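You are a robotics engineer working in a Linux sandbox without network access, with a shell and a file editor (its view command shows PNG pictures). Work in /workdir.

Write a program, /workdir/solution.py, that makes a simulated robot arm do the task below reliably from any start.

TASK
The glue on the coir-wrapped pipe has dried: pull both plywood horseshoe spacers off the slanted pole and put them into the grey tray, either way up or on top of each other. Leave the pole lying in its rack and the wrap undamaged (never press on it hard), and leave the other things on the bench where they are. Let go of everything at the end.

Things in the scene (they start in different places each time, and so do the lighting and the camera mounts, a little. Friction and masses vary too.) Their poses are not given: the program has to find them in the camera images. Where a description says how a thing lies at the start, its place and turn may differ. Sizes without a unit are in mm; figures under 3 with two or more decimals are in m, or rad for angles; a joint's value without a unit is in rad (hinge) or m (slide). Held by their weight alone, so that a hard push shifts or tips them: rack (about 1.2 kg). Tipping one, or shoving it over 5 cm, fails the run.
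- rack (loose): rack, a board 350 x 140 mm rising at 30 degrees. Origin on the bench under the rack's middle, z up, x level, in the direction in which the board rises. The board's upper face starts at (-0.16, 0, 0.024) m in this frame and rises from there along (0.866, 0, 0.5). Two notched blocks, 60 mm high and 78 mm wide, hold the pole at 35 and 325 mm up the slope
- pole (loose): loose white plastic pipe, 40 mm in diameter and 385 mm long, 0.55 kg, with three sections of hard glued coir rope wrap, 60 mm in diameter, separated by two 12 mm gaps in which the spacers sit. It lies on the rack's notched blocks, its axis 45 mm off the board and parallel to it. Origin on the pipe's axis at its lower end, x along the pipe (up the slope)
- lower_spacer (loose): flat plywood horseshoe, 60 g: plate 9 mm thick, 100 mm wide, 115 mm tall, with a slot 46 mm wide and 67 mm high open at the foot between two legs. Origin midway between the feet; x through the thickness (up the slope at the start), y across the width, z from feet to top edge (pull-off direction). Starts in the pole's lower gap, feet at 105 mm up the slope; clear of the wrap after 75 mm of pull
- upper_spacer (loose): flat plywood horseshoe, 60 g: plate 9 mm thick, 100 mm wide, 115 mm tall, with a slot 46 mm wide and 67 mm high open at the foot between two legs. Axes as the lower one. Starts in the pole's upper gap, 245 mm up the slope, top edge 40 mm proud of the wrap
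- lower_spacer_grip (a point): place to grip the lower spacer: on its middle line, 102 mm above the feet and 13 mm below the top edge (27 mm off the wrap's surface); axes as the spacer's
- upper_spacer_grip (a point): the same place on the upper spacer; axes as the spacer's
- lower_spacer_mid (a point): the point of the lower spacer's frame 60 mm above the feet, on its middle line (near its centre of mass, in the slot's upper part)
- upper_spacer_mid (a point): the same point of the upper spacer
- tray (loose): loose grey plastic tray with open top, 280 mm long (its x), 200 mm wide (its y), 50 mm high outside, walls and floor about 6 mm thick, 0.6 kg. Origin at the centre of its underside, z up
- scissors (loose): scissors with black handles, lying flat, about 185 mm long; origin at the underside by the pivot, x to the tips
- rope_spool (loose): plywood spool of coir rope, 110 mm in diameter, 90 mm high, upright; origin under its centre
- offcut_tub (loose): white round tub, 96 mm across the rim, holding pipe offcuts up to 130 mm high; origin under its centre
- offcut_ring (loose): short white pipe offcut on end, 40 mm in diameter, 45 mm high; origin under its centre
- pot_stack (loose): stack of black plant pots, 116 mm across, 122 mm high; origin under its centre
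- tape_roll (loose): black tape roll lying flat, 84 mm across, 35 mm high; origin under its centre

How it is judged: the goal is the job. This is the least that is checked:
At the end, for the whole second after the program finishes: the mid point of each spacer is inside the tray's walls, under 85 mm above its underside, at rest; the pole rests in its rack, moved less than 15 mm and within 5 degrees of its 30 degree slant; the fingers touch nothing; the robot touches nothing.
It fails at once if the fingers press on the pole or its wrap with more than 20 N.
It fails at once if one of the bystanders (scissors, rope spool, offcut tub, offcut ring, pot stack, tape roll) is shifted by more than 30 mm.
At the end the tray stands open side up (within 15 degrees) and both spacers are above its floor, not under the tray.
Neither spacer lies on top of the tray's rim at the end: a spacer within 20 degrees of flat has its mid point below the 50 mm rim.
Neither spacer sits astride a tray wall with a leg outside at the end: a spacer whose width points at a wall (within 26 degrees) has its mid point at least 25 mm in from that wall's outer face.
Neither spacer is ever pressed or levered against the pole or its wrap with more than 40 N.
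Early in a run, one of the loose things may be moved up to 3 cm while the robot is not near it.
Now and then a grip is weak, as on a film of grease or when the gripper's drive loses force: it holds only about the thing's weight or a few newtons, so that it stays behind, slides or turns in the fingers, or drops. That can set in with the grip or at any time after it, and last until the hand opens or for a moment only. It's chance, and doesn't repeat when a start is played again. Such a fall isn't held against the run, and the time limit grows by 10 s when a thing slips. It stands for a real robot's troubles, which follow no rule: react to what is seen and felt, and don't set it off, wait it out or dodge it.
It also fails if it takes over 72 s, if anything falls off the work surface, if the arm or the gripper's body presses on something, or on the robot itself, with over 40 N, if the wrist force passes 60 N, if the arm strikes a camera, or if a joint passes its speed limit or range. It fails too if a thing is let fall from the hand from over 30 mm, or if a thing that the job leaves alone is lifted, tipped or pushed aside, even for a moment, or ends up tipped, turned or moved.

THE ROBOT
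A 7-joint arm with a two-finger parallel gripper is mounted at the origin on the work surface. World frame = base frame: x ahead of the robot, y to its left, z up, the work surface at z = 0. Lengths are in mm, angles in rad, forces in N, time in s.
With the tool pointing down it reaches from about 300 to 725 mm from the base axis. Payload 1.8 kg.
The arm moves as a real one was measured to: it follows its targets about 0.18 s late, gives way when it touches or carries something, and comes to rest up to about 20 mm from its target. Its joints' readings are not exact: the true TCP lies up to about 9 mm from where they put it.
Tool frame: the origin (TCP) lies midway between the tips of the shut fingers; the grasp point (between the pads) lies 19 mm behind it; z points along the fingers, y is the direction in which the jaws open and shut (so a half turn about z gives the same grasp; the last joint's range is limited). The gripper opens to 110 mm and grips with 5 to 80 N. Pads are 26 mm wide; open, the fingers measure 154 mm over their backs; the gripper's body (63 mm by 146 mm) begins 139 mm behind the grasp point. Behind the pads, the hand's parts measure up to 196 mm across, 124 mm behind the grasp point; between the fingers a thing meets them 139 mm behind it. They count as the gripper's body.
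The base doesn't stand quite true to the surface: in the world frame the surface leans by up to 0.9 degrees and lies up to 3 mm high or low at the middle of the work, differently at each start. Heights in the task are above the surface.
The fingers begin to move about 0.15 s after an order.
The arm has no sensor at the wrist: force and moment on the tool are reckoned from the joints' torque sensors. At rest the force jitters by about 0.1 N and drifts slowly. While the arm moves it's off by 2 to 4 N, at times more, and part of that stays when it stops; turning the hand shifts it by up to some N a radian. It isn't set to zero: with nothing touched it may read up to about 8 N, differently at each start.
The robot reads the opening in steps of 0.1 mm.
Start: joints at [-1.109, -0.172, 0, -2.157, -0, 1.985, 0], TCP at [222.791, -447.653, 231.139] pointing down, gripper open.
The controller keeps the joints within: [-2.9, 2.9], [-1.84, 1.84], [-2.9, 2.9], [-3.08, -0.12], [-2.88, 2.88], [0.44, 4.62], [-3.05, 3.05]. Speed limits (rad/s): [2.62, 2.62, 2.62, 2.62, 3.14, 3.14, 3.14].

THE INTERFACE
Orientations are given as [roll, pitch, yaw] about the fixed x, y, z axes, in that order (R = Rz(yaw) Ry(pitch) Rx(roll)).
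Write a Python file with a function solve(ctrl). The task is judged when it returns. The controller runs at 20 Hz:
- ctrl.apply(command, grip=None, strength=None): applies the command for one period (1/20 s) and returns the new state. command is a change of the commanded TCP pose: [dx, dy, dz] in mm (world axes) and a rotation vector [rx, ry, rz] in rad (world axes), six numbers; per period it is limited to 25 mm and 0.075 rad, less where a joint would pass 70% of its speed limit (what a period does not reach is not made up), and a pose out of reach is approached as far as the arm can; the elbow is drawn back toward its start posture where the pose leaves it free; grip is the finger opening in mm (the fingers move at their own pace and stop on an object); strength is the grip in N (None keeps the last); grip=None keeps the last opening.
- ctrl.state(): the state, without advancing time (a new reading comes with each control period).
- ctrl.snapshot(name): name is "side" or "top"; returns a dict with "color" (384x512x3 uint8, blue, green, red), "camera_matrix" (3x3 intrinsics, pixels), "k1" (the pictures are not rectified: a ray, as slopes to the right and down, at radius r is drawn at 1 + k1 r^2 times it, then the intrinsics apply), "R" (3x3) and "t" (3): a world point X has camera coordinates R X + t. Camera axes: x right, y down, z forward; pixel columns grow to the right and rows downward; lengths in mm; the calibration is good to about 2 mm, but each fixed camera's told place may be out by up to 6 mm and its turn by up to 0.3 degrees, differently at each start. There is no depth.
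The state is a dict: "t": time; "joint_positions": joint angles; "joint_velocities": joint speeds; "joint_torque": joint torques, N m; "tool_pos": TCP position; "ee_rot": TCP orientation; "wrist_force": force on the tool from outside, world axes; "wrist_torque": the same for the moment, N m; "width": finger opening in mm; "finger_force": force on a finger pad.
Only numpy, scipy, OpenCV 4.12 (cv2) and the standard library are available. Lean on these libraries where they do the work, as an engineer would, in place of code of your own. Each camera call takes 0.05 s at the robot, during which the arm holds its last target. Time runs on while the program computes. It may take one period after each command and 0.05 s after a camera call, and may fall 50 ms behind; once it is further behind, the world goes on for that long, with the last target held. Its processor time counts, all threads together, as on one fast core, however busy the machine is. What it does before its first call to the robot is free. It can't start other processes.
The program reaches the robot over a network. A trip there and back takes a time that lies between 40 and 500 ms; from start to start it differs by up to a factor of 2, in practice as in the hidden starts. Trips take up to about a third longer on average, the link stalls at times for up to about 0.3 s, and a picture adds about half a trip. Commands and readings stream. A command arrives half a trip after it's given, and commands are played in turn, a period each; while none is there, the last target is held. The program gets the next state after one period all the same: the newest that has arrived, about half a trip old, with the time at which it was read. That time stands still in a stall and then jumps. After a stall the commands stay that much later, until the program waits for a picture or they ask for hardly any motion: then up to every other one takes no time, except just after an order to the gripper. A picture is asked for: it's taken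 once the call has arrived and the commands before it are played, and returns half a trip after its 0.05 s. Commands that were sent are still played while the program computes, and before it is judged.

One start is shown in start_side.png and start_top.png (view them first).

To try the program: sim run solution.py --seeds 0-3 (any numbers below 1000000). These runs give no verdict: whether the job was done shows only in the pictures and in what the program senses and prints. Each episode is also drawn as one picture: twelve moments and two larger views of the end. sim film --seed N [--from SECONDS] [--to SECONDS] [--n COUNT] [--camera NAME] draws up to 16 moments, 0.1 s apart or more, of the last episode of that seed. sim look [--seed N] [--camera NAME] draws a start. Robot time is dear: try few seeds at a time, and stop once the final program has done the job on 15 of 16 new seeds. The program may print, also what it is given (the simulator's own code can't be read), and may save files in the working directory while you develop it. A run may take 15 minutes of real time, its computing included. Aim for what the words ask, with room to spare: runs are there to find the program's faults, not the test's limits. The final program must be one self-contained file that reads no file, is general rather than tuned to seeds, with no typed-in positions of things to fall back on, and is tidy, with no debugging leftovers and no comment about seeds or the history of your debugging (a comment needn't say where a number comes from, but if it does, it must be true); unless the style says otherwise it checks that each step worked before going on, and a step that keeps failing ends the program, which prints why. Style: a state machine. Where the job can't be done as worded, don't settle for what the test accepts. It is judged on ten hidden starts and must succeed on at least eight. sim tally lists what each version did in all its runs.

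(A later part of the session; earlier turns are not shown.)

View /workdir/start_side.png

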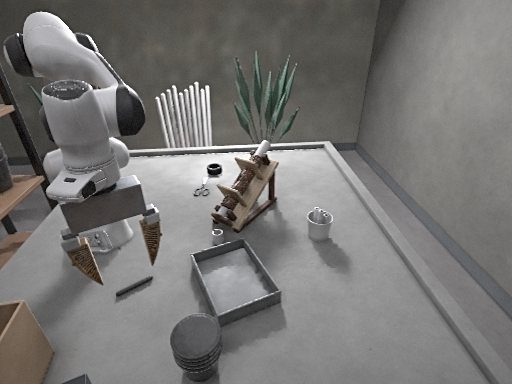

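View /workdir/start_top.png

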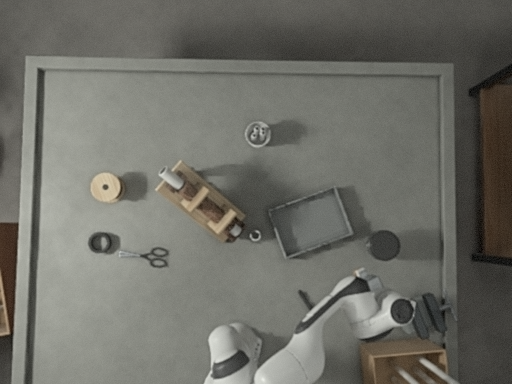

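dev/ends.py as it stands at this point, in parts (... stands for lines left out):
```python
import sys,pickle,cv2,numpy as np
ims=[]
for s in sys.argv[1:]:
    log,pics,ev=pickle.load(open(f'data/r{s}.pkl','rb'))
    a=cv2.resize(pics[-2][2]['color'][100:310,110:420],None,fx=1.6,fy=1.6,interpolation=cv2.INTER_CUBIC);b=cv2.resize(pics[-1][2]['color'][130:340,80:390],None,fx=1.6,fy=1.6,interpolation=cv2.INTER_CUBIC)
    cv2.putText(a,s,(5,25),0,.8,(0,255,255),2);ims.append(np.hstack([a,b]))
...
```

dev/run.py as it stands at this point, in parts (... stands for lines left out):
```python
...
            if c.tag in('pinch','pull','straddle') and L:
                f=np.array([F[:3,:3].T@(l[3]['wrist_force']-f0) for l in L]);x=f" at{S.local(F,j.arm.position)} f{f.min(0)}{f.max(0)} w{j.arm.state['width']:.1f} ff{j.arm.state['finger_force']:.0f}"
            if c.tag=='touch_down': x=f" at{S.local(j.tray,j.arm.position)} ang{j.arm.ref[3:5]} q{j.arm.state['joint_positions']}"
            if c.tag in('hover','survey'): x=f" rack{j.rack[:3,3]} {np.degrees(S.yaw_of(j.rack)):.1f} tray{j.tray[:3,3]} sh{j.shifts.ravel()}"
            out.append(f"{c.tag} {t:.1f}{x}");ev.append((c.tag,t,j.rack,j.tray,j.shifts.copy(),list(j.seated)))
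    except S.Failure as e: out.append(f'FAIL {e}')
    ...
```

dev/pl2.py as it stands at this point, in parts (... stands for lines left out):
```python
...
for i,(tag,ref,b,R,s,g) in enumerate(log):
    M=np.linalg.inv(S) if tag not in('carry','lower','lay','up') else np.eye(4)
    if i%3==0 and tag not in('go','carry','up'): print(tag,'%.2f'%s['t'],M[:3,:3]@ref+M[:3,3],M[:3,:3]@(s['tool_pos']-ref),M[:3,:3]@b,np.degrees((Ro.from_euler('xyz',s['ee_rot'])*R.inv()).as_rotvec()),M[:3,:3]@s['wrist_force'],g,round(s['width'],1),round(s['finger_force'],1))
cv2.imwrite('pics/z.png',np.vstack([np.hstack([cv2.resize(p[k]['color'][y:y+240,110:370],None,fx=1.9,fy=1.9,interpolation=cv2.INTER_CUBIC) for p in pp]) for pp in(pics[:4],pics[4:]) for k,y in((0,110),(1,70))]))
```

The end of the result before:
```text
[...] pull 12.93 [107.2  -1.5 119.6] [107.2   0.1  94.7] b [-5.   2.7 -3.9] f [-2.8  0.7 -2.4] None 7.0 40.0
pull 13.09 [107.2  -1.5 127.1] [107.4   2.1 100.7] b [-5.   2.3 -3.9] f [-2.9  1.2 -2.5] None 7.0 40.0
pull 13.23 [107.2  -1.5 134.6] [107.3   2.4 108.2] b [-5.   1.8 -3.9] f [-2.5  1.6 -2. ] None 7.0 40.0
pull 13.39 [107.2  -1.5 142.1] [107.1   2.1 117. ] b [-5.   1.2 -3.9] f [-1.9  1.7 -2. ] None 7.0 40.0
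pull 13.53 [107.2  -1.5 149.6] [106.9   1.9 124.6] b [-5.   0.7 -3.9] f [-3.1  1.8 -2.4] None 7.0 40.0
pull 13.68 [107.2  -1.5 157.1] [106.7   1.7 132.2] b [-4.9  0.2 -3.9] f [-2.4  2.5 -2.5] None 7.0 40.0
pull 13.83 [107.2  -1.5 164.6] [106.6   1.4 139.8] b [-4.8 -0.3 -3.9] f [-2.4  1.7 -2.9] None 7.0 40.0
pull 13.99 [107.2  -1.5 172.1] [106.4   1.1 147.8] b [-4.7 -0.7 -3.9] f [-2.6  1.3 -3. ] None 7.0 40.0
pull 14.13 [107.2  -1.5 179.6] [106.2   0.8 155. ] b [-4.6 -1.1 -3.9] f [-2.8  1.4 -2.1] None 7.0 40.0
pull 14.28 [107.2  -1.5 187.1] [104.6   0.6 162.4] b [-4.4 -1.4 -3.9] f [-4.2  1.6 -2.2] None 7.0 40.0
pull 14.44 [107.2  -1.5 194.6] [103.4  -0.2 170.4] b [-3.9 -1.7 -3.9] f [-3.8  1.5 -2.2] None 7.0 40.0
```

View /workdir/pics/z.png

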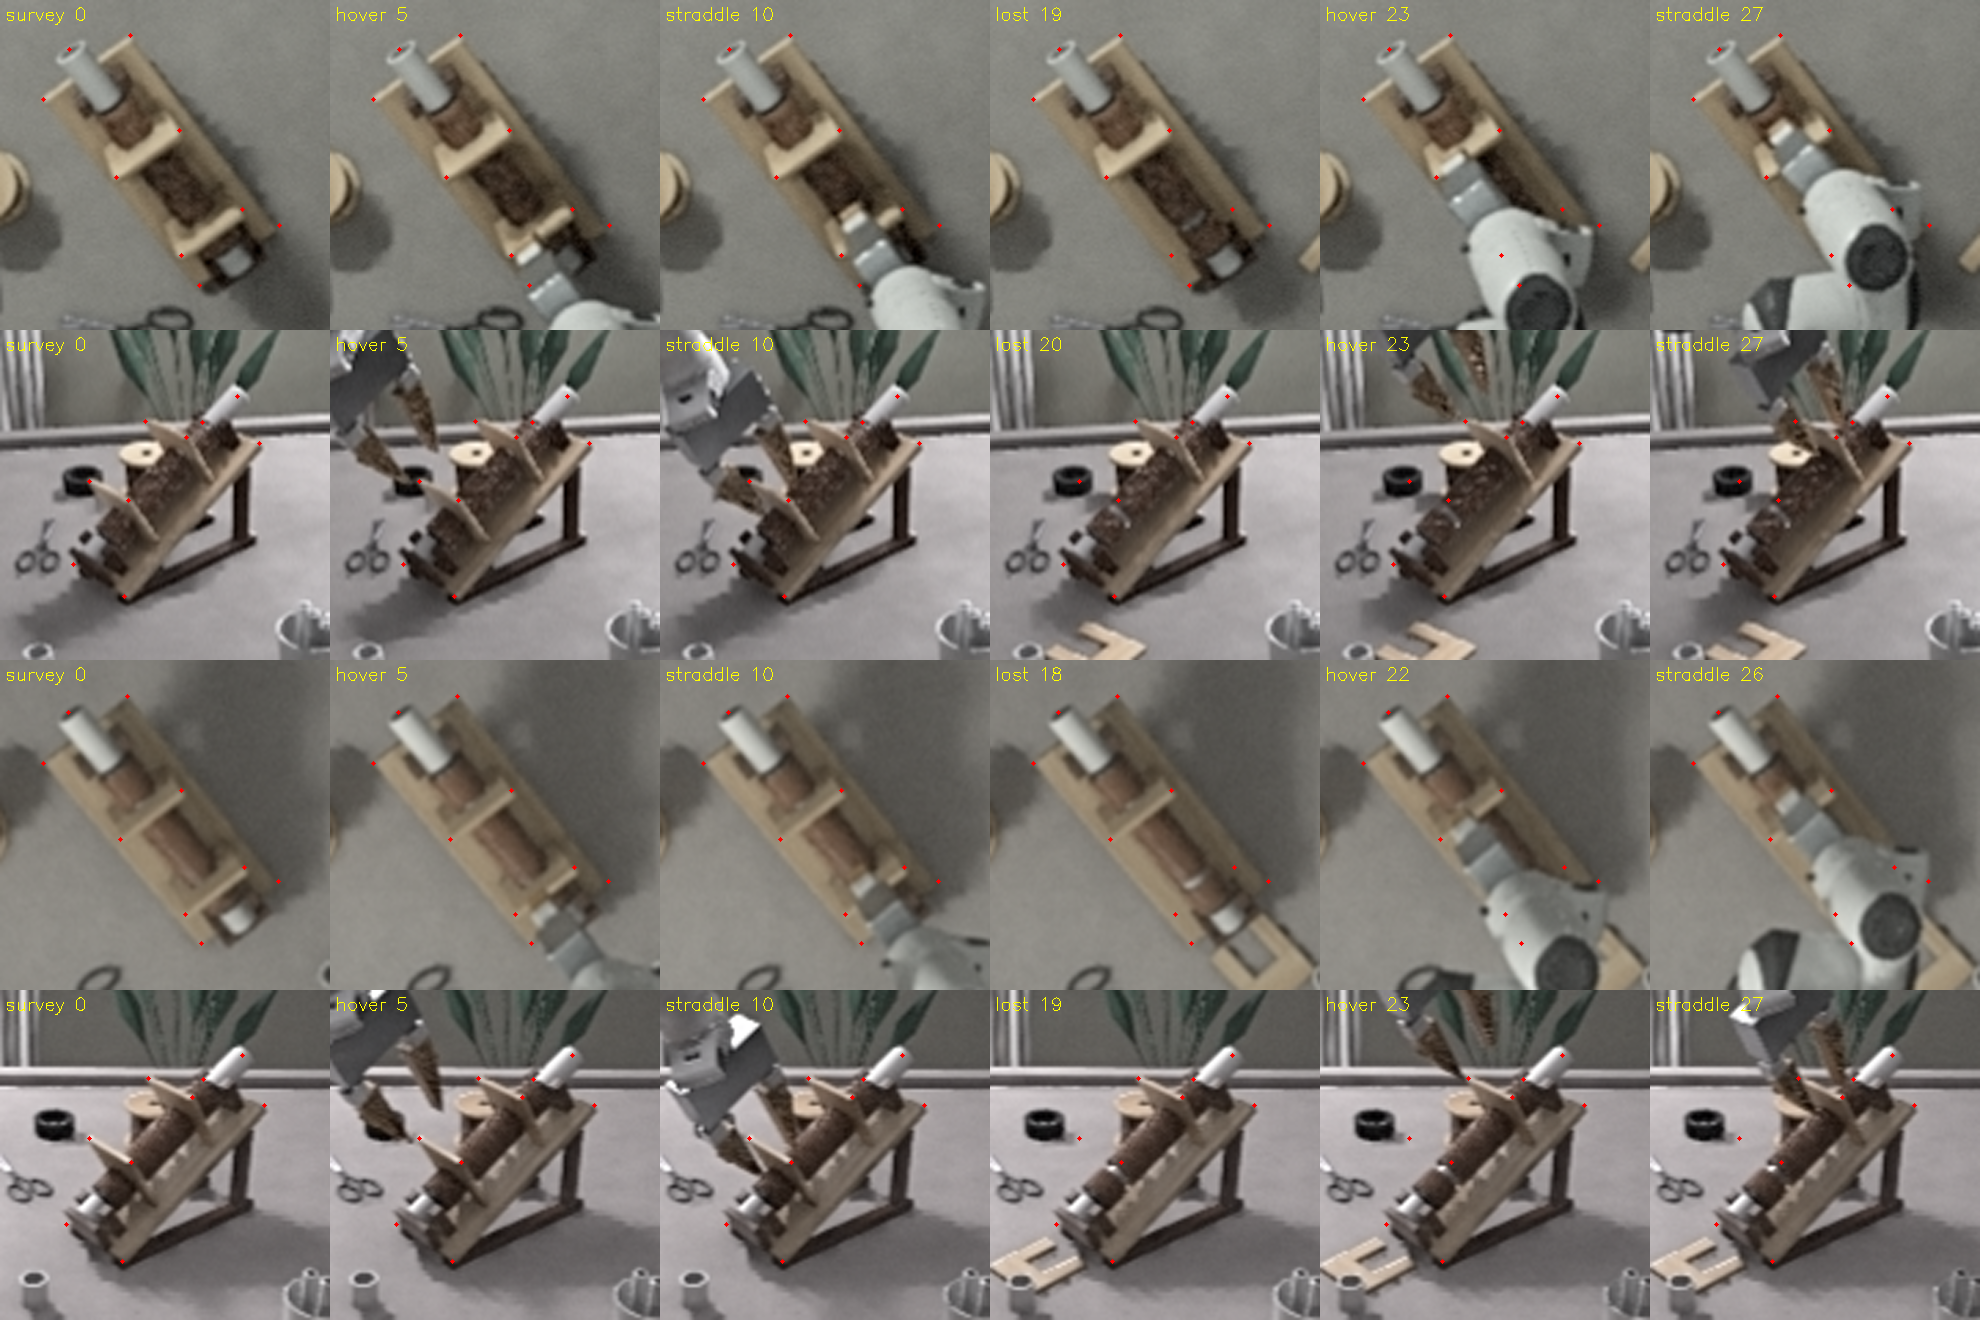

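```bash
cd /workdir; python3 - <<'E'
s=open('solution.py').read()
def rep(a,b):
    global s
    assert s.count(a)==1,(a,s.count(a))
    s=s.replace(a,b)
def between(a,b,new):
    global s
    i=s.index(a);j=s.index(b,i);s=s[:i]+new+s[j:]
rep("GRIP_HEIGHT = 93 ","GRIP_HEIGHT = 92 ")
rep("OPENING = 64\n","SPACER_AREA = 100 * 115 - 46 * 67\nSPACER_MID = (0, 0, 60)\n\nOPENING = 64\n")
rep('''def hand_shape(''','''def spacer_shape():
    spans = (((-50, -23), (0, 67)), ((23, 50), (0, 67)), ((-50, 50), (67, 115)))
    return [("spacer", box((-4.5, 4.5), y, z)) for y, z in spans]


def hand_shape(''')
rep('''def local(''','''def corners_of(parts, T):
    return placed(T, np.vstack([points for _, points in parts]))


def local(''')
s=s.replace("placed(T, np.vstack([p for _, p in self.parts]))","corners_of(self.parts, T)").replace("placed(T, np.vstack([p for _, p in parts]))","corners_of(parts, T)")
rep('''self.bias += gain * DT * np.append(error, (attitude(due) * self.rotation.inv()).as_rotvec())''','''turn = (attitude(due) * self.rotation.inv()).as_rotvec()
        self.bias += gain * DT * np.append(error, turn / 2)''')
rep("gain=1.5, **orders","gain=0.8, **orders")
between("    def settle(","    def adopt_position",'''    def settle(self, tolerance, stop=lambda: False):
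        """Correct until the error along each tool axis is within the tolerance. False if cut short."""
        for k in range(36):
            self.step(1.0 if k >= self.LAG else 0.0)
            error = attitude(self.ref).inv().apply(self.ref[:3] - self.position)
            if stop():
                return False
            if k >= self.LAG and np.all(np.abs(error) < tolerance):
                break
        return True

    def feel_down(self, target, direction, speed, force):
        """Move towards a pose until something lastingly pushes back. True if it does."""
        pushes = deque([-self.force @ direction] * 24, 24)

        def pushed():
            pushes.append(-self.force @ direction)
            return pushes[-1] - np.median(pushes) > force

        slow = shifted(target, -55 * direction)
        while True:
            far = (slow - self.ref)[:3] @ direction > 1
            if (not far or self.glide(slow, speed=60, stop=pushed)) and self.glide(target, speed=speed, stop=pushed):
                return False
            self.wait(0.25)
            if -self.force @ direction - np.median(pushes) > 0.7 * force:
                return True

''')
rep('''        self.free = self.outside_robot(links)
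''','''        self.free = self.outside_robot(links)

    @cached_property
    def from_bench(self):
        """Each pixel's colour less the bench's."""
        _, colours, free = self.plan(0, cell=20.0)
        return self.image - np.median(colours[free], axis=0)

    @cached_property
    def wood(self):
        """From 0 for the grey bench to 1 for plywood."""
        return np.clip((self.from_bench @ np.float32([0, 0.3, 0.95]) - 6) / 16, 0, 1)

    def pixel_area(self, point):
        return (np.linalg.norm(point - self.eye) / self.K[0, 0]) ** 2
''')
rep("from functools import partial","from functools import cached_property, partial")
rep('''    def draw(self, parts, T, window, shift=(0, 0)):''','''    def draw(self, parts, T, window, shift=(0, 0), names=None):''')
rep("        names = part_names(parts)\n","        names = names or part_names(parts)\n")
between("class Overlay","def search_rack",'''class Overlay:
    """A shape drawn over a view, in the colours that the view shows under its parts."""

    def __init__(self, view, shape, T, ignore=False):
        self.view, self.parts = view, shape(local(T, view.eye))
        self.names = part_names(self.parts)
        self.window = view.window(corners_of(self.parts, T), 8)
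        self.image, free = view.image[self.window], (view.free & np.logical_not(ignore))[self.window]
        cover = view.cover(self.parts, T, self.window)
        around = np.float32((cover[..., :1] > 0.99) & free[..., None])
        blur = partial(cv2.GaussianBlur, ksize=(0, 0), sigmaX=2.5)
        usual = np.median(self.image.reshape(-1, 3), axis=0)
        self.ground = (blur(self.image * around) + 1e-3 * usual) / (blur(around)[..., None] + 1e-3)
        self.palette = np.zeros((256, 1, 4), np.float32)
        self.palette[0, 0, 3] = 1
        self.colours = self.palette[1:len(self.names) + 1, 0, :3]
        self.colours[:] = colour_fit(cover[free][:, 1:], (self.image - cover[..., :1] * self.ground)[free])
        self.used = free & (cv2.dilate(np.uint8(cover[..., 0] < 0.5), np.ones((7, 7), np.uint8)) > 0)
        self.seen = free[cover[..., 0] < 0.5].mean()

    def error(self, T, parts=None):
        labels = self.view.draw(parts or self.parts, T, self.window, names=self.names)
        drawn = self.view.soften(cv2.LUT(cv2.merge([labels] * 4), self.palette))
        return (drawn[..., :3] + drawn[..., 3:] * self.ground - self.image)[self.used].ravel().astype(float)


def robust_fit(error, size, noise, steps=5):
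    """Minimise an image error over parameters scaled so that 1 is about half a pixel."""
    return least_squares(error, np.zeros(size), lambda x: approx_fprime(x, error, 1.0),
                         loss="soft_l1", f_scale=noise, x_scale=4, xtol=1e-2, max_nfev=steps)


def align(view, shape, pose, noise, ignore):
    """Refine a thing's (x, y, yaw) in one view. Returns the misfit, the pose and the share in sight."""
    scale = np.array([2, 2, 0.015])
    for _ in range(4):
        overlay = Overlay(view, shape, on_bench(*pose), ignore)
        if overlay.seen < 0.2:
            return np.inf, pose, 0.02
        fit = robust_fit(lambda x: overlay.error(on_bench(*pose + scale * x)), 3, noise)
        pose = pose + scale * fit.x
        if np.abs(fit.x).max() < 0.4:
            break
    return fit.cost / len(fit.fun), pose, overlay.seen


def locate(views, shape, guesses, anchor, noise, ignore=(False, False)):
    """The frame of a thing on the bench: align it in each view, then triangulate its anchor point."""
    top = min((align(views[0], shape, guess, noise, ignore[0]) for guess in guesses), key=lambda fit: fit[0])
    _, poses, shares = zip(top, align(views[1], shape, top[1], noise, ignore[1]))
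    points = [placed(on_bench(*pose), anchor) for pose in poses]

    def misfit(point):
        in_views = [(view.project(point) - view.project(seen)) * share / 0.5
                    for view, seen, share in zip(views, points, shares)]
        return np.append(in_views, (point[2] - anchor[2]) / 6)

    T = on_bench(0, 0, np.average([pose[2] for pose in poses], weights=(2 * shares[0], shares[1])))
    T[:3, 3] = least_squares(misfit, points[0]).x - placed(T, anchor)
    return T


def seated_score(views, rack, gap, seated):
    """About 1 if a spacer is seen in the gap, about 0 if the gap is empty."""
    agreement = total = 1e-6
    others = set(seated) - {gap}
    for view in views:
        overlay = Overlay(view, partial(rack_shape, seated=others | {gap}), rack)
        for name, colour in zip(overlay.names, overlay.colours):
            if name.startswith("spacer"):
                colour[:] = overlay.colours[overlay.names.index("board2")]
        without = overlay.error(rack, rack_shape(local(rack, view.eye), others))
        change = overlay.error(rack) - without
        agreement, total = agreement - without @ change, total + change @ change
    return agreement / total


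''')
rep('''    places, colours, free = view.plan(130)
    bench = np.median(colours[free], axis=0)
    if known is None:
''','''    if known is None:
        places, colours, free = view.plan(130)
        bench = np.median(colours[free], axis=0)
''')
rep("np.float32((view.image - bench) * view.free[..., None])[outer]","np.float32(view.from_bench * view.free[..., None])[outer]")
rep('''def hand_shift(''','''def search_spacer(views, unknown, suspect):
    """The frame of a loose spacer that covers suspect pixels of the top view, and the quality of the fit.

    Its outline is matched to the wood colour in both views, leaving out the unknown pixels."""
    parts, top = spacer_shape(), views[0]
    blob = cv2.GaussianBlur(np.float32(suspect), (0, 0), 8)
    centre = top.on_level(cv2.minMaxLoc(blob)[3], 5)
    inner, outer = (top.window(centre + box((-85, 85), (-85, 85), [0]), margin) for margin in (0, 18))
    evidence = np.float32((2 * top.wood - 1) * ~unknown[0] + 0.3 * suspect)[outer]

    def posed(mid, yaw, lean=(0, 0)):
        rotation = Rotation.from_rotvec((*lean, 0)) * Rotation.from_euler("yz", (-np.pi / 2, yaw))
        return frame(rotation, mid - rotation.apply(SPACER_MID))

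    matches = []
    for yaw in np.radians(np.arange(0, 360, 8)):
        template = top.cover(parts, posed(centre, yaw), inner)[..., 1].copy()
        _, score, _, corner = cv2.minMaxLoc(cv2.matchTemplate(evidence, template - 0.1, cv2.TM_CCORR))
        matches.append((score, yaw, corner))
    _, yaw, corner = max(matches)
    pixel = top.project(centre) + corner + (outer[1].start - inner[1].start, outer[0].start - inner[0].start)
    ray = [top.on_level(pixel, z) for z in np.arange(5, 120, 10)]
    windows = [view.window(np.vstack([p + box(*[(-75, 75)] * 3) for p in (ray[0], ray[-1])]), 0) for view in views]

    def error(T):
        return np.concatenate([(view.soften(np.float32(view.draw(parts, T, w))) - view.wood[w])[~hidden[w]]
                               for view, w, hidden in zip(views, windows, unknown)]).astype(float)

    def fitted(mid, lean):
        def pose(x):
            return posed(mid + 2 * x[:3], yaw + 0.04 * x[3], lean + 0.06 * x[4:])
        fit = robust_fit(lambda x: error(pose(x)), 6, 0.5, 10)
        return fit.cost, pose(fit.x)

    mid = min(ray, key=lambda point: (error(posed(point, yaw)) ** 2).sum())
    leans = [(0, 0)] if mid[2] < 10 else [(0, 0), (0.4, 0), (-0.4, 0), (0, 0.4), (0, -0.4)]
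    _, T = min((fitted(mid, np.array(lean)) for lean in leans), key=lambda fit: fit[0])
    body = top.outline([placed(T, points) for _, points in parts])
    return T, (top.wood * ~unknown[0])[body].mean()


def hand_shift(''')
i=s.index("class Job:");j=s.index("def solve(")
s=s[:i]+'''class Job:
    """The state machine: each state is a method that returns the next state, or None when done."""

    def __init__(self, ctrl):
        self.ctrl, self.arm = ctrl, Arm(ctrl)
        self.park = tool_pose((*0.75 * self.arm.ref[:2], 330), self.arm.ref[3])
        self.shifts = np.zeros((2, 2))      # of each camera's picture, found from the hand
        self.calibrated = False
        self.views = self.first_views = None
        self.rack = self.tray = self.stray = None
        self.seated = [0, 1]                # the gaps that still hold a spacer
        self.delivered = 0                  # spacers that were felt to land in the tray
        self.free_force = None              # the force reading before the fingers closed
        self.grip_pose = None
        self.flat_hold = None               # for a spacer held flat: its middle in the tool's frame
        self.target = None                  # the pose in which the held spacer meets the tray's floor
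        self.blocked = []                   # places where the fingers or a spacer met an obstacle
        self.setbacks = Counter()

    def run(self):
        state = self.survey
        while state:
            state = state()

    def setback(self, reason):
        self.setbacks[reason] += 1
        if self.setbacks[reason] >= MAX_TRIES:
            raise Failure(f"{reason}, {MAX_TRIES} times")
        print(f"{self.arm.state['t']:.1f} s: {reason}")

    # Perception.

    def look(self):
        shots = [self.ctrl.snapshot(name) for name in ("top", "side")]
        self.views = [View(shot, self.ctrl.state(), shift) for shot, shift in zip(shots, self.shifts)]

    def calibrate(self):
        for view, first, shift in zip(self.views, self.first_views, self.shifts):
            correction = hand_shift(view, first)
            for centre in (shift, view.K[:2, 2], first.K[:2, 2]):
                centre += correction
        self.calibrated = True

    def update_rack(self):
        guess, score = search_rack(self.views[0], self.rack)
        if score < 0.35:
            return False
        guesses = [guess] if self.rack is None else [guess, (*self.rack[:2, 3], yaw_of(self.rack))]
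        shape = partial(rack_shape, seated=self.seated)
        self.rack = locate(self.views, shape, guesses, placed(SLOPE, (175, 0, 60)), 5)
        return True

    def update_tray(self):
        guess, score = search_tray(self.views, self.tray)
        if score < 0.6:
            return False
        wood = [cv2.dilate(view.wood, np.ones((5, 5))) > 0.5 for view in self.views]
        self.tray = locate(self.views, tray_shape, [guess], (0, 0, 35), 2, wood)
        return True

    def tray_opening(self, margin=0):
        return self.views[0].outline([placed(self.tray, box((-134, 134), (-94, 94), [TRAY_RIM]))], margin)

    def wood_in_tray(self):
        """The area of plywood seen in the tray, in spacers."""
        top = self.views[0]
        pixels = (top.wood > 0.5) & self.tray_opening() & top.free
        return pixels.sum() * top.pixel_area(self.tray[:3, 3]) / SPACER_AREA

    def find_stray(self):
        """The frame of a spacer that is neither on the pole nor in the tray, or None."""
        unknown = []
        for view, first in zip(self.views, self.first_views):
            rack = [placed(self.rack, p) for _, p in rack_shape(local(self.rack, view.eye), self.seated)]
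            wood_before = cv2.dilate(first.wood * first.free, np.ones((3, 3))) > 0.5
            unknown.append(~view.free | view.outline(rack, 1) | wood_before)
        top = self.views[0]
        reach = top.outline([cylinder([0], 850)[:, ::-1]]) & self.first_views[0].free
        suspect = (top.wood > 0.5) & reach & ~unknown[0] & ~self.tray_opening(1)
        suspect = cv2.morphologyEx(np.uint8(suspect), cv2.MORPH_OPEN, np.ones((3, 3))) > 0
        for _ in range(3):
            if suspect.sum() * top.pixel_area(self.tray[:3, 3]) < 0.08 * SPACER_AREA:
                break
            T, quality = search_spacer(self.views, unknown, suspect)
            x, y, z = np.abs(local(self.tray, placed(T, SPACER_MID)))
            if quality > 0.6 and not (x < 112 and y < 72 and z < 42):
                return T
            suspect &= ~top.outline([corners_of(spacer_shape(), T)], 4)
        return None

    # Planning.

    @property
    def slope(self):
        return self.rack @ SLOPE

    def over_gap(self, height):
        return tool_pose(placed(self.slope, (GAPS[self.seated[0]], 0, height)), yaw_of(self.rack), SLANT)

    def fly_to(self, goal, **options):
        """Rise, cross above everything, and come down to the goal. False if cut short."""
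        start, z = self.arm.ref, max(TRAVEL_Z, goal[2])
        if np.linalg.norm((goal - start)[:3]) < 80:
            return self.arm.travel(goal, **options)
        rise = shifted(start, UP * max(0, z - 60 - start[2]))
        above = shifted(goal, UP * (z - goal[2]))
        crossing = [shifted(p, UP * max(0, z - p[2])) for p in np.linspace(rise, above, 5)[[1, 4]]]
        return self.arm.travel(rise, *crossing, goal, **options)

    def rack_clearance(self, pose, width):
        """The least gap between the rack and the hand with its wrist, both taken as spheres."""
        along = np.arange(10, 400, 20)
        rack = np.vstack([placed(self.slope, box(along[:-2], (-60, -30, 0, 30, 60), [-5])),
                          placed(self.slope, box(along, (-25, 0, 25), [60])),
                          placed(self.rack, box(np.arange(-150, 150, 20), (-55, 55), [5]))])
        for gap in self.seated:
            rack = np.vstack([rack, placed(self.slope, box([GAPS[gap]], (-40, 0, 40), (75, 105)))])
        spheres = [(0, side * (width / 2 + 0.18 * z), -z, 10 + 0.12 * z) for side in (-1, 1) for z in range(5, 140, 20)]
        spheres += [(0, y, -190, 42) for y in (-45, 0, 45)] + [(0, 0, -z, 80) for z in (280, 340, 400)]
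        spheres = np.array(spheres)
        centres = placed(frame(attitude(pose), pose[:3]), spheres[:, :3])
        return (cdist(rack, centres) - spheres[:, 3]).min() - 10

    def choose(self, options, job):
        """The best of (pose, lowest pose, finger opening, extra cost), by turn, joint room and clearance."""
        ranked = []
        for index, (pose, lowest, width, cost) in enumerate(options):
            turn = np.linalg.norm((pose - self.arm.ref)[3:])
            clearance = self.rack_clearance(lowest, width)
            if turn > 3.5 or clearance < 0:
                continue
            margin = self.arm.joint_margin([shifted(pose, UP * (TRAVEL_Z - pose[2])), lowest])
            retried = sum(np.linalg.norm(pose[:3] - place) < 25 for place in self.blocked)
            if margin > 0.03:
                cost += turn + 20 * max(0, 0.3 - margin) + 0.2 * max(0, 40 - clearance) + 10 * retried
                ranked.append((cost, index))
        if not ranked:
            raise Failure(f"there is no safe way to {job}")
        return min(ranked)[1]

    def tray_headings(self):
        return yaw_of(self.tray) % np.pi + np.pi * np.arange(-2, 2)

    def plan_lay(self):
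        """The pose that stands the spacer's feet on the tray's floor, leaning along the tray."""
        options = []
        for heading, lean in itertools.product(self.tray_headings(), (-1, 1)):
            ahead = lean * np.array([np.cos(heading), np.sin(heading), 0])
            feet = placed(self.tray, (0, 0, TRAY_FLOOR)) + (62 if self.delivered else 85) * ahead
            pose = tool_pose(feet, heading, lean * LAY_TILT)
            pose = shifted(pose, -GRIP_HEIGHT * attitude(pose).apply(UP))
            options.append((pose, shifted(pose, -60 * ahead - 45 * UP), OPENING, 0))
        return options[self.choose(options, "reach the tray")][0]

    def plan_flat(self):
        """The pose that sets a spacer, held flat, on the middle of the tray's floor."""
        options = []
        for heading in self.tray_headings():
            pose = tool_pose(placed(self.tray, (0, 0, TRAY_FLOOR)), heading)
            pose = shifted(pose, -attitude(pose).apply(self.flat_hold) * (1, 1, 0))
            options.append((pose, pose, OPENING, 0))
        return options[self.choose(options, "reach the tray")][0]

    def plan_pick(self):
        """A pose and an opening to take the stray spacer by a leg or by its bridge, one finger in the slot."""
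        T, top = self.stray, self.views[0]
        normal = T[:3, 0] * np.sign(T[2, 0])
        if normal[2] < np.cos(np.radians(50)):
            raise Failure("the fallen spacer stands too steeply to be picked up")
        light = top.from_bench[..., 0]
        clutter = (light > 7) | (light < -22) | (top.wood > 0.5)
        clutter |= top.outline([placed(self.tray, box((-140, 140), (-100, 100), (0, TRAY_RIM)))], 1)
        clutter &= ~top.outline([corners_of(spacer_shape(), T)], 2)
        options = []
        for point, jaws, width, cost in (((0, -36.5, 42), T[:3, 1], 56, 0), ((0, 36.5, 42), T[:3, 1], 56, 0),
                                         ((0, 0, 91), T[:3, 2], 74, 1.5)):
            for side in (-1, 1):
                rotation = Rotation.from_matrix(np.c_[np.cross(normal, side * jaws), side * jaws, -normal])
                heading, pitch, roll = (rotation * TOOL_DOWN.inv()).as_euler("ZYX")
                pose = tool_pose(placed(T, point) - 4.5 * normal, heading, -pitch, roll)
                room = box((-22, 22), (-width / 2 - 40, width / 2 + 40), (0, -60))
                crowding = clutter[top.outline([placed(frame(rotation, pose[:3]), room)])].mean()
                options.append((pose, pose, width, cost + 60 * crowding))
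        pose, _, width, _ = options[self.choose(options, "pick up the fallen spacer")]
        return pose, width

    # States: taking a spacer off the pole.

    def survey(self):
        self.look()
        self.first_views = self.views
        if self.update_rack() and self.update_tray():
            return self.hover
        self.setback("cannot find the rack and the tray")
        return self.survey

    def hover(self):
        """Go above the next spacer, and measure the rack afresh from there."""
        self.fly_to(self.over_gap(HOVER_HEIGHT), grip=OPENING, strength=FIRM_GRIP)
        self.arm.rest()
        self.look()
        if not self.calibrated:
            self.calibrate()
        if self.delivered and self.wood_in_tray() < 0.3:
            self.setback("the spacer is not seen in the tray")
            return self.inspect
        if not self.update_rack():
            self.setback("cannot see the rack")
            return self.hover
        self.arm.travel(self.over_gap(140), speed=100)
        return self.straddle

    def straddle(self):
        """Slide the open fingers down on both sides of the spacer, short of the wrap."""
        arm, normal, start_force = self.arm, self.slope[:3, 2], self.arm.force

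        def touched():
            return arm.state["finger_force"] > 1 or (arm.force - start_force) @ normal > 6

        if not (arm.glide(self.over_gap(GRIP_HEIGHT), speed=35, stop=touched) and arm.settle((4, 2, 5), touched)):
            self.setback("the fingers met something beside the spacer")
            height = local(self.slope, arm.position)[2]
            if height > 102:
                return self.recheck_gap
            arm.glide(self.over_gap(height + 6), speed=35)
            arm.rest()
        self.look()
        self.update_tray()
        return self.pinch

    def pinch(self):
        """Close lightly, giving way along the pole so that the spacer is not levered; then grip."""
        arm, uphill = self.arm, self.slope[:3, 0]
        arm.wait(0.2, grip=30, strength=LIGHT_GRIP)
        self.free_force = arm.force
        for k in range(60):
            push = (arm.force - self.free_force) @ uphill
            arm.ref = shifted(arm.ref, uphill * 1.5 * DT * (push - np.clip(push, -1, 1)))
            arm.step(grip=max(0, 30 - 1.5 * k), strength=LIGHT_GRIP if k < 26 else FIRM_GRIP)
            if k >= 34 and (k >= 44 or not self.grip_is_weak()):
                break
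        if arm.empty or arm.state["width"] > 14:
            self.setback("the fingers did not close on the spacer")
            return self.recheck_gap
        arm.adopt_position()
        self.grip_pose, self.flat_hold = arm.ref, None
        return self.pull

    def grip_is_weak(self):
        return self.arm.state["finger_force"] < 0.75 * FIRM_GRIP

    def pull(self):
        """Draw the spacer straight out of its gap."""
        arm, normal = self.arm, self.slope[:3, 2]
        weak = "the grip is weak"

        def trouble():
            well_in_gap = (arm.ref - self.grip_pose)[:3] @ normal < 62
            if arm.empty:
                return "the spacer slipped from the fingers"
            if well_in_gap and np.linalg.norm(arm.force - self.free_force) > 10:
                return "the spacer jams"
            if well_in_gap and self.grip_is_weak() and self.setbacks[weak] < 2:
                return weak
            return None

        if arm.glide(shifted(self.grip_pose, (PULLED_HEIGHT - GRIP_HEIGHT) * normal), speed=50, stop=trouble):
            self.seated.pop(0)
            return self.carry
        self.setback(trouble())
        return self.recheck_gap if arm.empty else self.put_back

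    def put_back(self):
        """Lower the spacer into its gap again and let go, ready for a new grip."""
        arm, normal = self.arm, self.slope[:3, 2]
        arm.glide(self.grip_pose, speed=45, stop=lambda: (arm.force - self.free_force) @ normal > 5)
        arm.rest()
        if arm.empty:
            return self.recheck_gap
        arm.wait(0.7, grip=36)
        return self.straddle

    def recheck_gap(self):
        """Draw back and see whether the spacer is still in its gap."""
        arm = self.arm
        arm.travel(self.over_gap(PULLED_HEIGHT + 20), speed=130)
        arm.wait(0.2, grip=OPENING)
        arm.rest()
        self.look()
        self.update_rack()
        if seated_score(self.views, self.rack, self.seated[0], self.seated) > 0.5:
            arm.travel(self.over_gap(140), speed=100)
            return self.straddle
        self.seated.pop(0)
        return self.inspect

    # States: putting a spacer into the tray.

    def carry(self):
        arm = self.arm
        self.target = self.plan_lay() if self.flat_hold is None else self.plan_flat()
        if self.fly_to(shifted(self.target, 80 * UP), speed=250, stop=lambda: arm.empty):
            arm.wait(0.35)
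            return self.touch_down
        self.setback("the spacer fell from the fingers")
        return self.inspect

    def touch_down(self):
        """Lower the spacer until it is felt to stand on the tray's floor."""
        arm = self.arm
        landed = arm.feel_down(shifted(self.target, -(35 if self.flat_hold is None else 20) * UP), -UP, 22, 3)
        if arm.empty:
            self.setback("the spacer fell from the fingers")
            return self.inspect
        if landed and arm.position[2] > self.target[2] + 33:
            self.setback("the spacer met something above the tray's floor")
            self.blocked.append(self.target[:3])
            arm.travel(shifted(arm.ref, 70 * UP))
            arm.rest()
            self.look()
            self.update_tray()
            return self.carry
        self.delivered += 1
        return self.lay_down if self.flat_hold is None else self.release

    def lay_down(self):
        """Open slowly and lower the spacer on one finger, about its feet, until it lies flat."""
        arm = self.arm
        ahead = np.sign(arm.ref[4]) * np.array([np.cos(arm.ref[3]), np.sin(arm.ref[3]), 0])
        height = local(self.tray, arm.position)[2] - TRAY_FLOOR
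        feet = arm.position + np.clip(height / np.cos(LAY_TILT), 50, 100) * attitude(arm.ref).apply(UP)
        fingertip = feet - 122 * ahead + 17 * UP
        goal = tool_pose(fingertip + OPENING / 2 * (np.cos(LAY_TILT) * ahead + np.sin(LAY_TILT) * UP), *arm.ref[3:])
        poses = arm.path([goal], 55, 0.2)
        for pose, width in zip(poses, np.linspace(10, OPENING, len(poses))):
            arm.ref = pose
            arm.step(0.8, grip=width)
        arm.glide(shifted(goal, -18 * ahead), speed=45)
        arm.glide(shifted(goal, -25 * ahead + 40 * UP), speed=120)
        return self.hover if self.seated else self.inspect

    def release(self):
        """Let go of a spacer that was held flat."""
        arm = self.arm
        arm.glide(shifted(arm.ref, UP * (arm.position[2] + 1 - arm.ref[2])), speed=40)
        arm.wait(0.7, grip=arm.state["width"] + 20)
        arm.glide(shifted(arm.ref, 40 * UP), speed=80)
        return self.hover if self.seated else self.inspect

    # States: accounting for the spacers.

    def inspect(self):
        """Move out of the cameras' way and see where the spacers are."""
        self.fly_to(self.park, speed=350)
        self.arm.rest()
        self.look()
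        self.update_tray()
        self.stray = self.find_stray()
        if self.stray is not None:
            return self.pick_up
        self.seated = [gap for gap in (0, 1) if seated_score(self.views, self.rack, gap, self.seated) > 0.5]
        wood = self.wood_in_tray()
        in_tray = 2 if wood > 1.1 or (wood > 0.5 and self.delivered >= 2) else int(wood > 0.3)
        self.delivered = in_tray
        if self.seated:
            return self.hover
        if in_tray == 2:
            print("both spacers are in the tray")
            return None
        self.setback("a spacer is nowhere to be seen")
        return self.inspect

    def pick_up(self):
        """Take a fallen spacer, feeling for what it lies on."""
        arm = self.arm
        pose, width = self.plan_pick()
        down = attitude(pose).apply(UP)
        self.fly_to(shifted(pose, -70 * down), grip=width, strength=LIGHT_GRIP)
        arm.settle((4, 4, 10))
        touched = arm.feel_down(shifted(pose, 14 * down), down, 20, 2.5)
        short = (pose[:3] - arm.position) @ down
        if touched:
            arm.glide(shifted(arm.ref, down * ((arm.position - arm.ref[:3]) @ down - 1)), speed=40)
        if short < 20:
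            arm.wait(0.7, grip=0)
            arm.wait(0.6, strength=FIRM_GRIP)
        if short < 20 and abs(arm.state["width"] - (width - 29)) < 9:
            self.flat_hold = attitude(pose).inv().apply(placed(self.stray, SPACER_MID) - pose[:3])
            arm.glide(shifted(arm.ref, 40 * UP), speed=80)
            return self.carry
        self.setback("the fallen spacer was not caught")
        self.blocked.append(pose[:3])
        arm.wait(0.6, grip=width)
        arm.glide(shifted(arm.ref, -50 * down), speed=80)
        return self.inspect


'''+s[j:]
open('solution.py','w').write(s)
E
cat > dev/off.py <<'E'
import sys,pickle,cv2,time,numpy as np
sys.path.insert(0,'.');import solution as S
cv2.setNumThreads(1);np.set_printoptions(precision=2,suppress=True,linewidth=200)
class F:
    def __init__(s,st):s.st=st
    def state(s):return s.st
ims=[]
for s in sys.argv[1:]:
    log,pics,ev=pickle.load(open(f'data/r{s}.pkl','rb'));sh=ev[1][4]
    V=lambda i:[S.View(pics[i+k][2],pics[i+1][3],sh[k]) for k in(0,1)]
    j=S.Job(F(log[0][3]));j.first_views=V(0);j.rack,j.tray=ev[1][2],ev[1][3]
    for i in range(0,len(pics),2):
        j.views=V(i);tag=pics[i][0];t=pics[i][3]['t'];j.seated=[e for e in ev if e[1]<t or e is ev[0]][-1][5]
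        t0=time.time();sc=[S.seated_score(j.views,j.rack,g,j.seated) for g in(0,1)];x=''
        if tag in('hover','recheck_gap'): r=j.rack;j.update_rack();x=f'{j.rack[:3,3]} {np.degrees(S.yaw_of(j.rack)):.1f}';j.rack=r
        if i: j.update_tray()
        if tag in('lost','inspect'):
            t1=time.time();T=j.find_stray();x+=f' find {time.time()-t1:.2f}s'
            if T is not None:
                x+=f' mid{S.placed(T,S.SPACER_MID)} tilt {np.degrees(np.arccos(abs(T[2,0]))):.0f}';j.stray=T;j.arm.ref=j.park;j.arm.state=pics[i][3]
                try:p,w=j.plan_pick();x+=f' pick {p} {w}'
                except S.Failure as e:x+=str(e);p=None
                row=[]
                for k,v in enumerate(j.views):
                    c=v.project(S.placed(T,S.SPACER_MID));im=cv2.resize(cv2.getRectSubPix(pics[i+k][2]['color'],(80,80),tuple(map(float,c))),(320,320),interpolation=cv2.INTER_CUBIC)
                    for X in S.corners_of(S.spacer_shape(),T): cv2.circle(im,tuple(np.int32((v.project(X)-c+40)*4)),1,(0,0,255),-1)
                    if p is not None:
                        for X in S.placed(S.frame(S.attitude(p),p[:3]),S.box((-13,13),(-w/2,w/2),[0])): cv2.circle(im,tuple(np.int32((v.project(X)-c+40)*4)),2,(255,0,0),-1)
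                    row.append(im)
                ims.append(np.vstack(row))
        print(s,tag,j.seated,np.array(sc),'wood %.2f'%j.wood_in_tray(),j.tray[:3,3],x)
if ims: cv2.imwrite('pics/z.png',np.hstack(ims))
E
OMP_NUM_THREADS=1 python3 dev/off.py 2 3 9 4 5 6
```

View /workdir/pics/z.png

```text
2 survey [0, 1] [1.05 1.02] wood 0.00 [ 491.67 -361.53    3.28] 
2 hover [0, 1] [0.75 1.03] wood 0.00 [ 503.92 -357.63    3.91] [667.43  90.38   0.34] 29.3
2 straddle [0, 1] [0.75 1.03] wood 0.00 [ 507.44 -348.51    0.27] 
2 hover [1] [0.05 0.72] wood 1.04 [ 503.98 -354.62    0.45] [667.12  91.09  -0.33] 28.9
2 straddle [1] [0.03 0.57] wood 1.02 [ 504.02 -349.77    1.21] 
2 inspect [] [0.01 0.1 ] wood 1.55 [ 504.41 -356.27    0.29]  find 0.01s
3 survey [0, 1] [1.06 1.21] wood 0.00 [ 422.43 -368.13    2.35] 
3 hover [0, 1] [0.86 1.22] wood 0.00 [ 445.28 -371.11    0.21] [584.58  89.05  -5.41] 46.6
3 straddle [0, 1] [0.59 1.19] wood 0.00 [ 444.93 -370.04   -0.43] 
3 hover [1] [0.01 0.96] wood 0.77 [ 444.06 -370.86   -0.64] [584.14  88.26  -6.17] 46.2
3 straddle [1] [0.03 0.58] wood 0.73 [ 442.25 -370.51   -0.14] 
3 inspect [] [-0.02  0.99] wood 1.22 [ 444.21 -372.29   -0.33]  find 0.01s
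9 survey [0, 1] [1.07 1.49] wood 0.00 [ 373.2  -353.43    6.59] 
9 hover [0, 1] [0.92 1.63] wood 0.00 [ 389.22 -350.69    1.72] [569.11 175.51  -4.36] 52.6
9 straddle [0, 1] [0.84 1.74] wood 0.00 [ 389.12 -350.67    1.78] 
9 hover [1] [0.08 0.99] wood 1.10 [ 389.4  -350.18    0.89] [567.98 171.84  -3.87] 52.4
9 straddle [1] [0.08 0.76] wood 1.10 [ 389.24 -350.07    0.98] 
9 inspect [] [0.02 0.13] wood 1.40 [ 389.71 -350.19    0.23]  find 0.01s
4 survey [0, 1] [1.26 1.15] wood 0.00 [ 539.54 -260.73    4.25] 
4 hover [0, 1] [0.98 1.15] wood 0.00 [ 567.67 -274.34    5.63] [613.44 102.67   0.73] 28.4
4 straddle [0, 1] [0.49 1.14] wood 0.00 [ 568.2  -275.32    6.44] 
4 lost [1] [0.08 1.1 ] wood 0.00 [ 567.65 -274.22    5.36]  find 0.11s mid[405.57 -14.61  73.63] tilt 14 pick [439.1  -38.07  75.04  -1.08   0.04   0.24] 56
4 hover [1] [0.   0.65] wood 0.00 [ 567.3 -274.2    6.4] [611.97 102.54   0.28] 27.8
4 straddle [1] [0.06 0.66] wood 0.00 [ 563.03 -265.46    3.45] 
4 lost [] [0.04 0.22] wood 0.00 [ 567.56 -273.4     4.68]  find 0.11s mid[343.6   92.22   1.99] tilt 20 pick [307.96  73.09   8.33   0.97  -0.14   0.31] 56
5 survey [0, 1] [1.19 1.6 ] wood 0.00 [ 595.14 -281.68   -0.38] 
5 hover [0, 1] [0.95 1.59] wood 0.00 [ 587.93 -280.4     6.79] [599.8  277.94   1.34] 35.5
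5 straddle [0, 1] [0.97 1.56] wood 0.00 [ 574.49 -270.2    -1.68] 
5 lost [1] [0.09 1.64] wood 0.00 [ 574.32 -269.8    -2.34]  find 0.05s mid[473.88   6.17   7.33] tilt 1 pick [484.76  45.27   1.88   0.84  -0.02  -0.  ] 56
5 hover [1] [0.37 1.12] wood 0.00 [ 573.48 -270.69   -1.56] [599.94 274.83   2.73] 36.3
5 straddle [1] [0.41 1.21] wood 0.00 [ 573.85 -270.52   -1.8 ] 
5 lost [] [0.09 0.18] wood 0.00 [ 574.   -270.06   -2.24]  find 0.05s mid[576.31  55.11   8.15] tilt 5 pick [616.75  49.51   4.95  -0.59   0.06  -0.05] 56
6 survey [0, 1] [0.78 0.78] wood 0.00 [ 506.63 -297.75    7.01] 
6 hover [0, 1] [0.72 0.83] wood 0.00 [ 534.54 -306.37    7.73] [619.18 209.14   3.05] 39.2
6 straddle [0, 1] [0.48 0.84] wood 0.00 [ 534.24 -305.75    7.35] 
6 lost [1] [0.17 0.78] wood 0.00 [ 534.68 -305.14    6.53]  find 0.11s mid[421.65  58.44  15.78] tilt 15 pick [459.94  45.19   9.84  -0.75   0.08  -0.25] 56
6 hover [1] [0.11 0.71] wood 0.00 [ 534.79 -305.      6.31] [619.36 209.09   3.02] 39.5
6 straddle [1] [0.12 0.52] wood 0.00 [ 534.83 -305.08    6.48] 
6 lost [] [0.1  0.36] wood 0.00 [ 534.82 -305.1     6.44]  find 0.11s mid[422.3   58.47  16.4 ] tilt 15 pick [460.68  45.91   9.64  -0.73   0.06  -0.25] 56
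```

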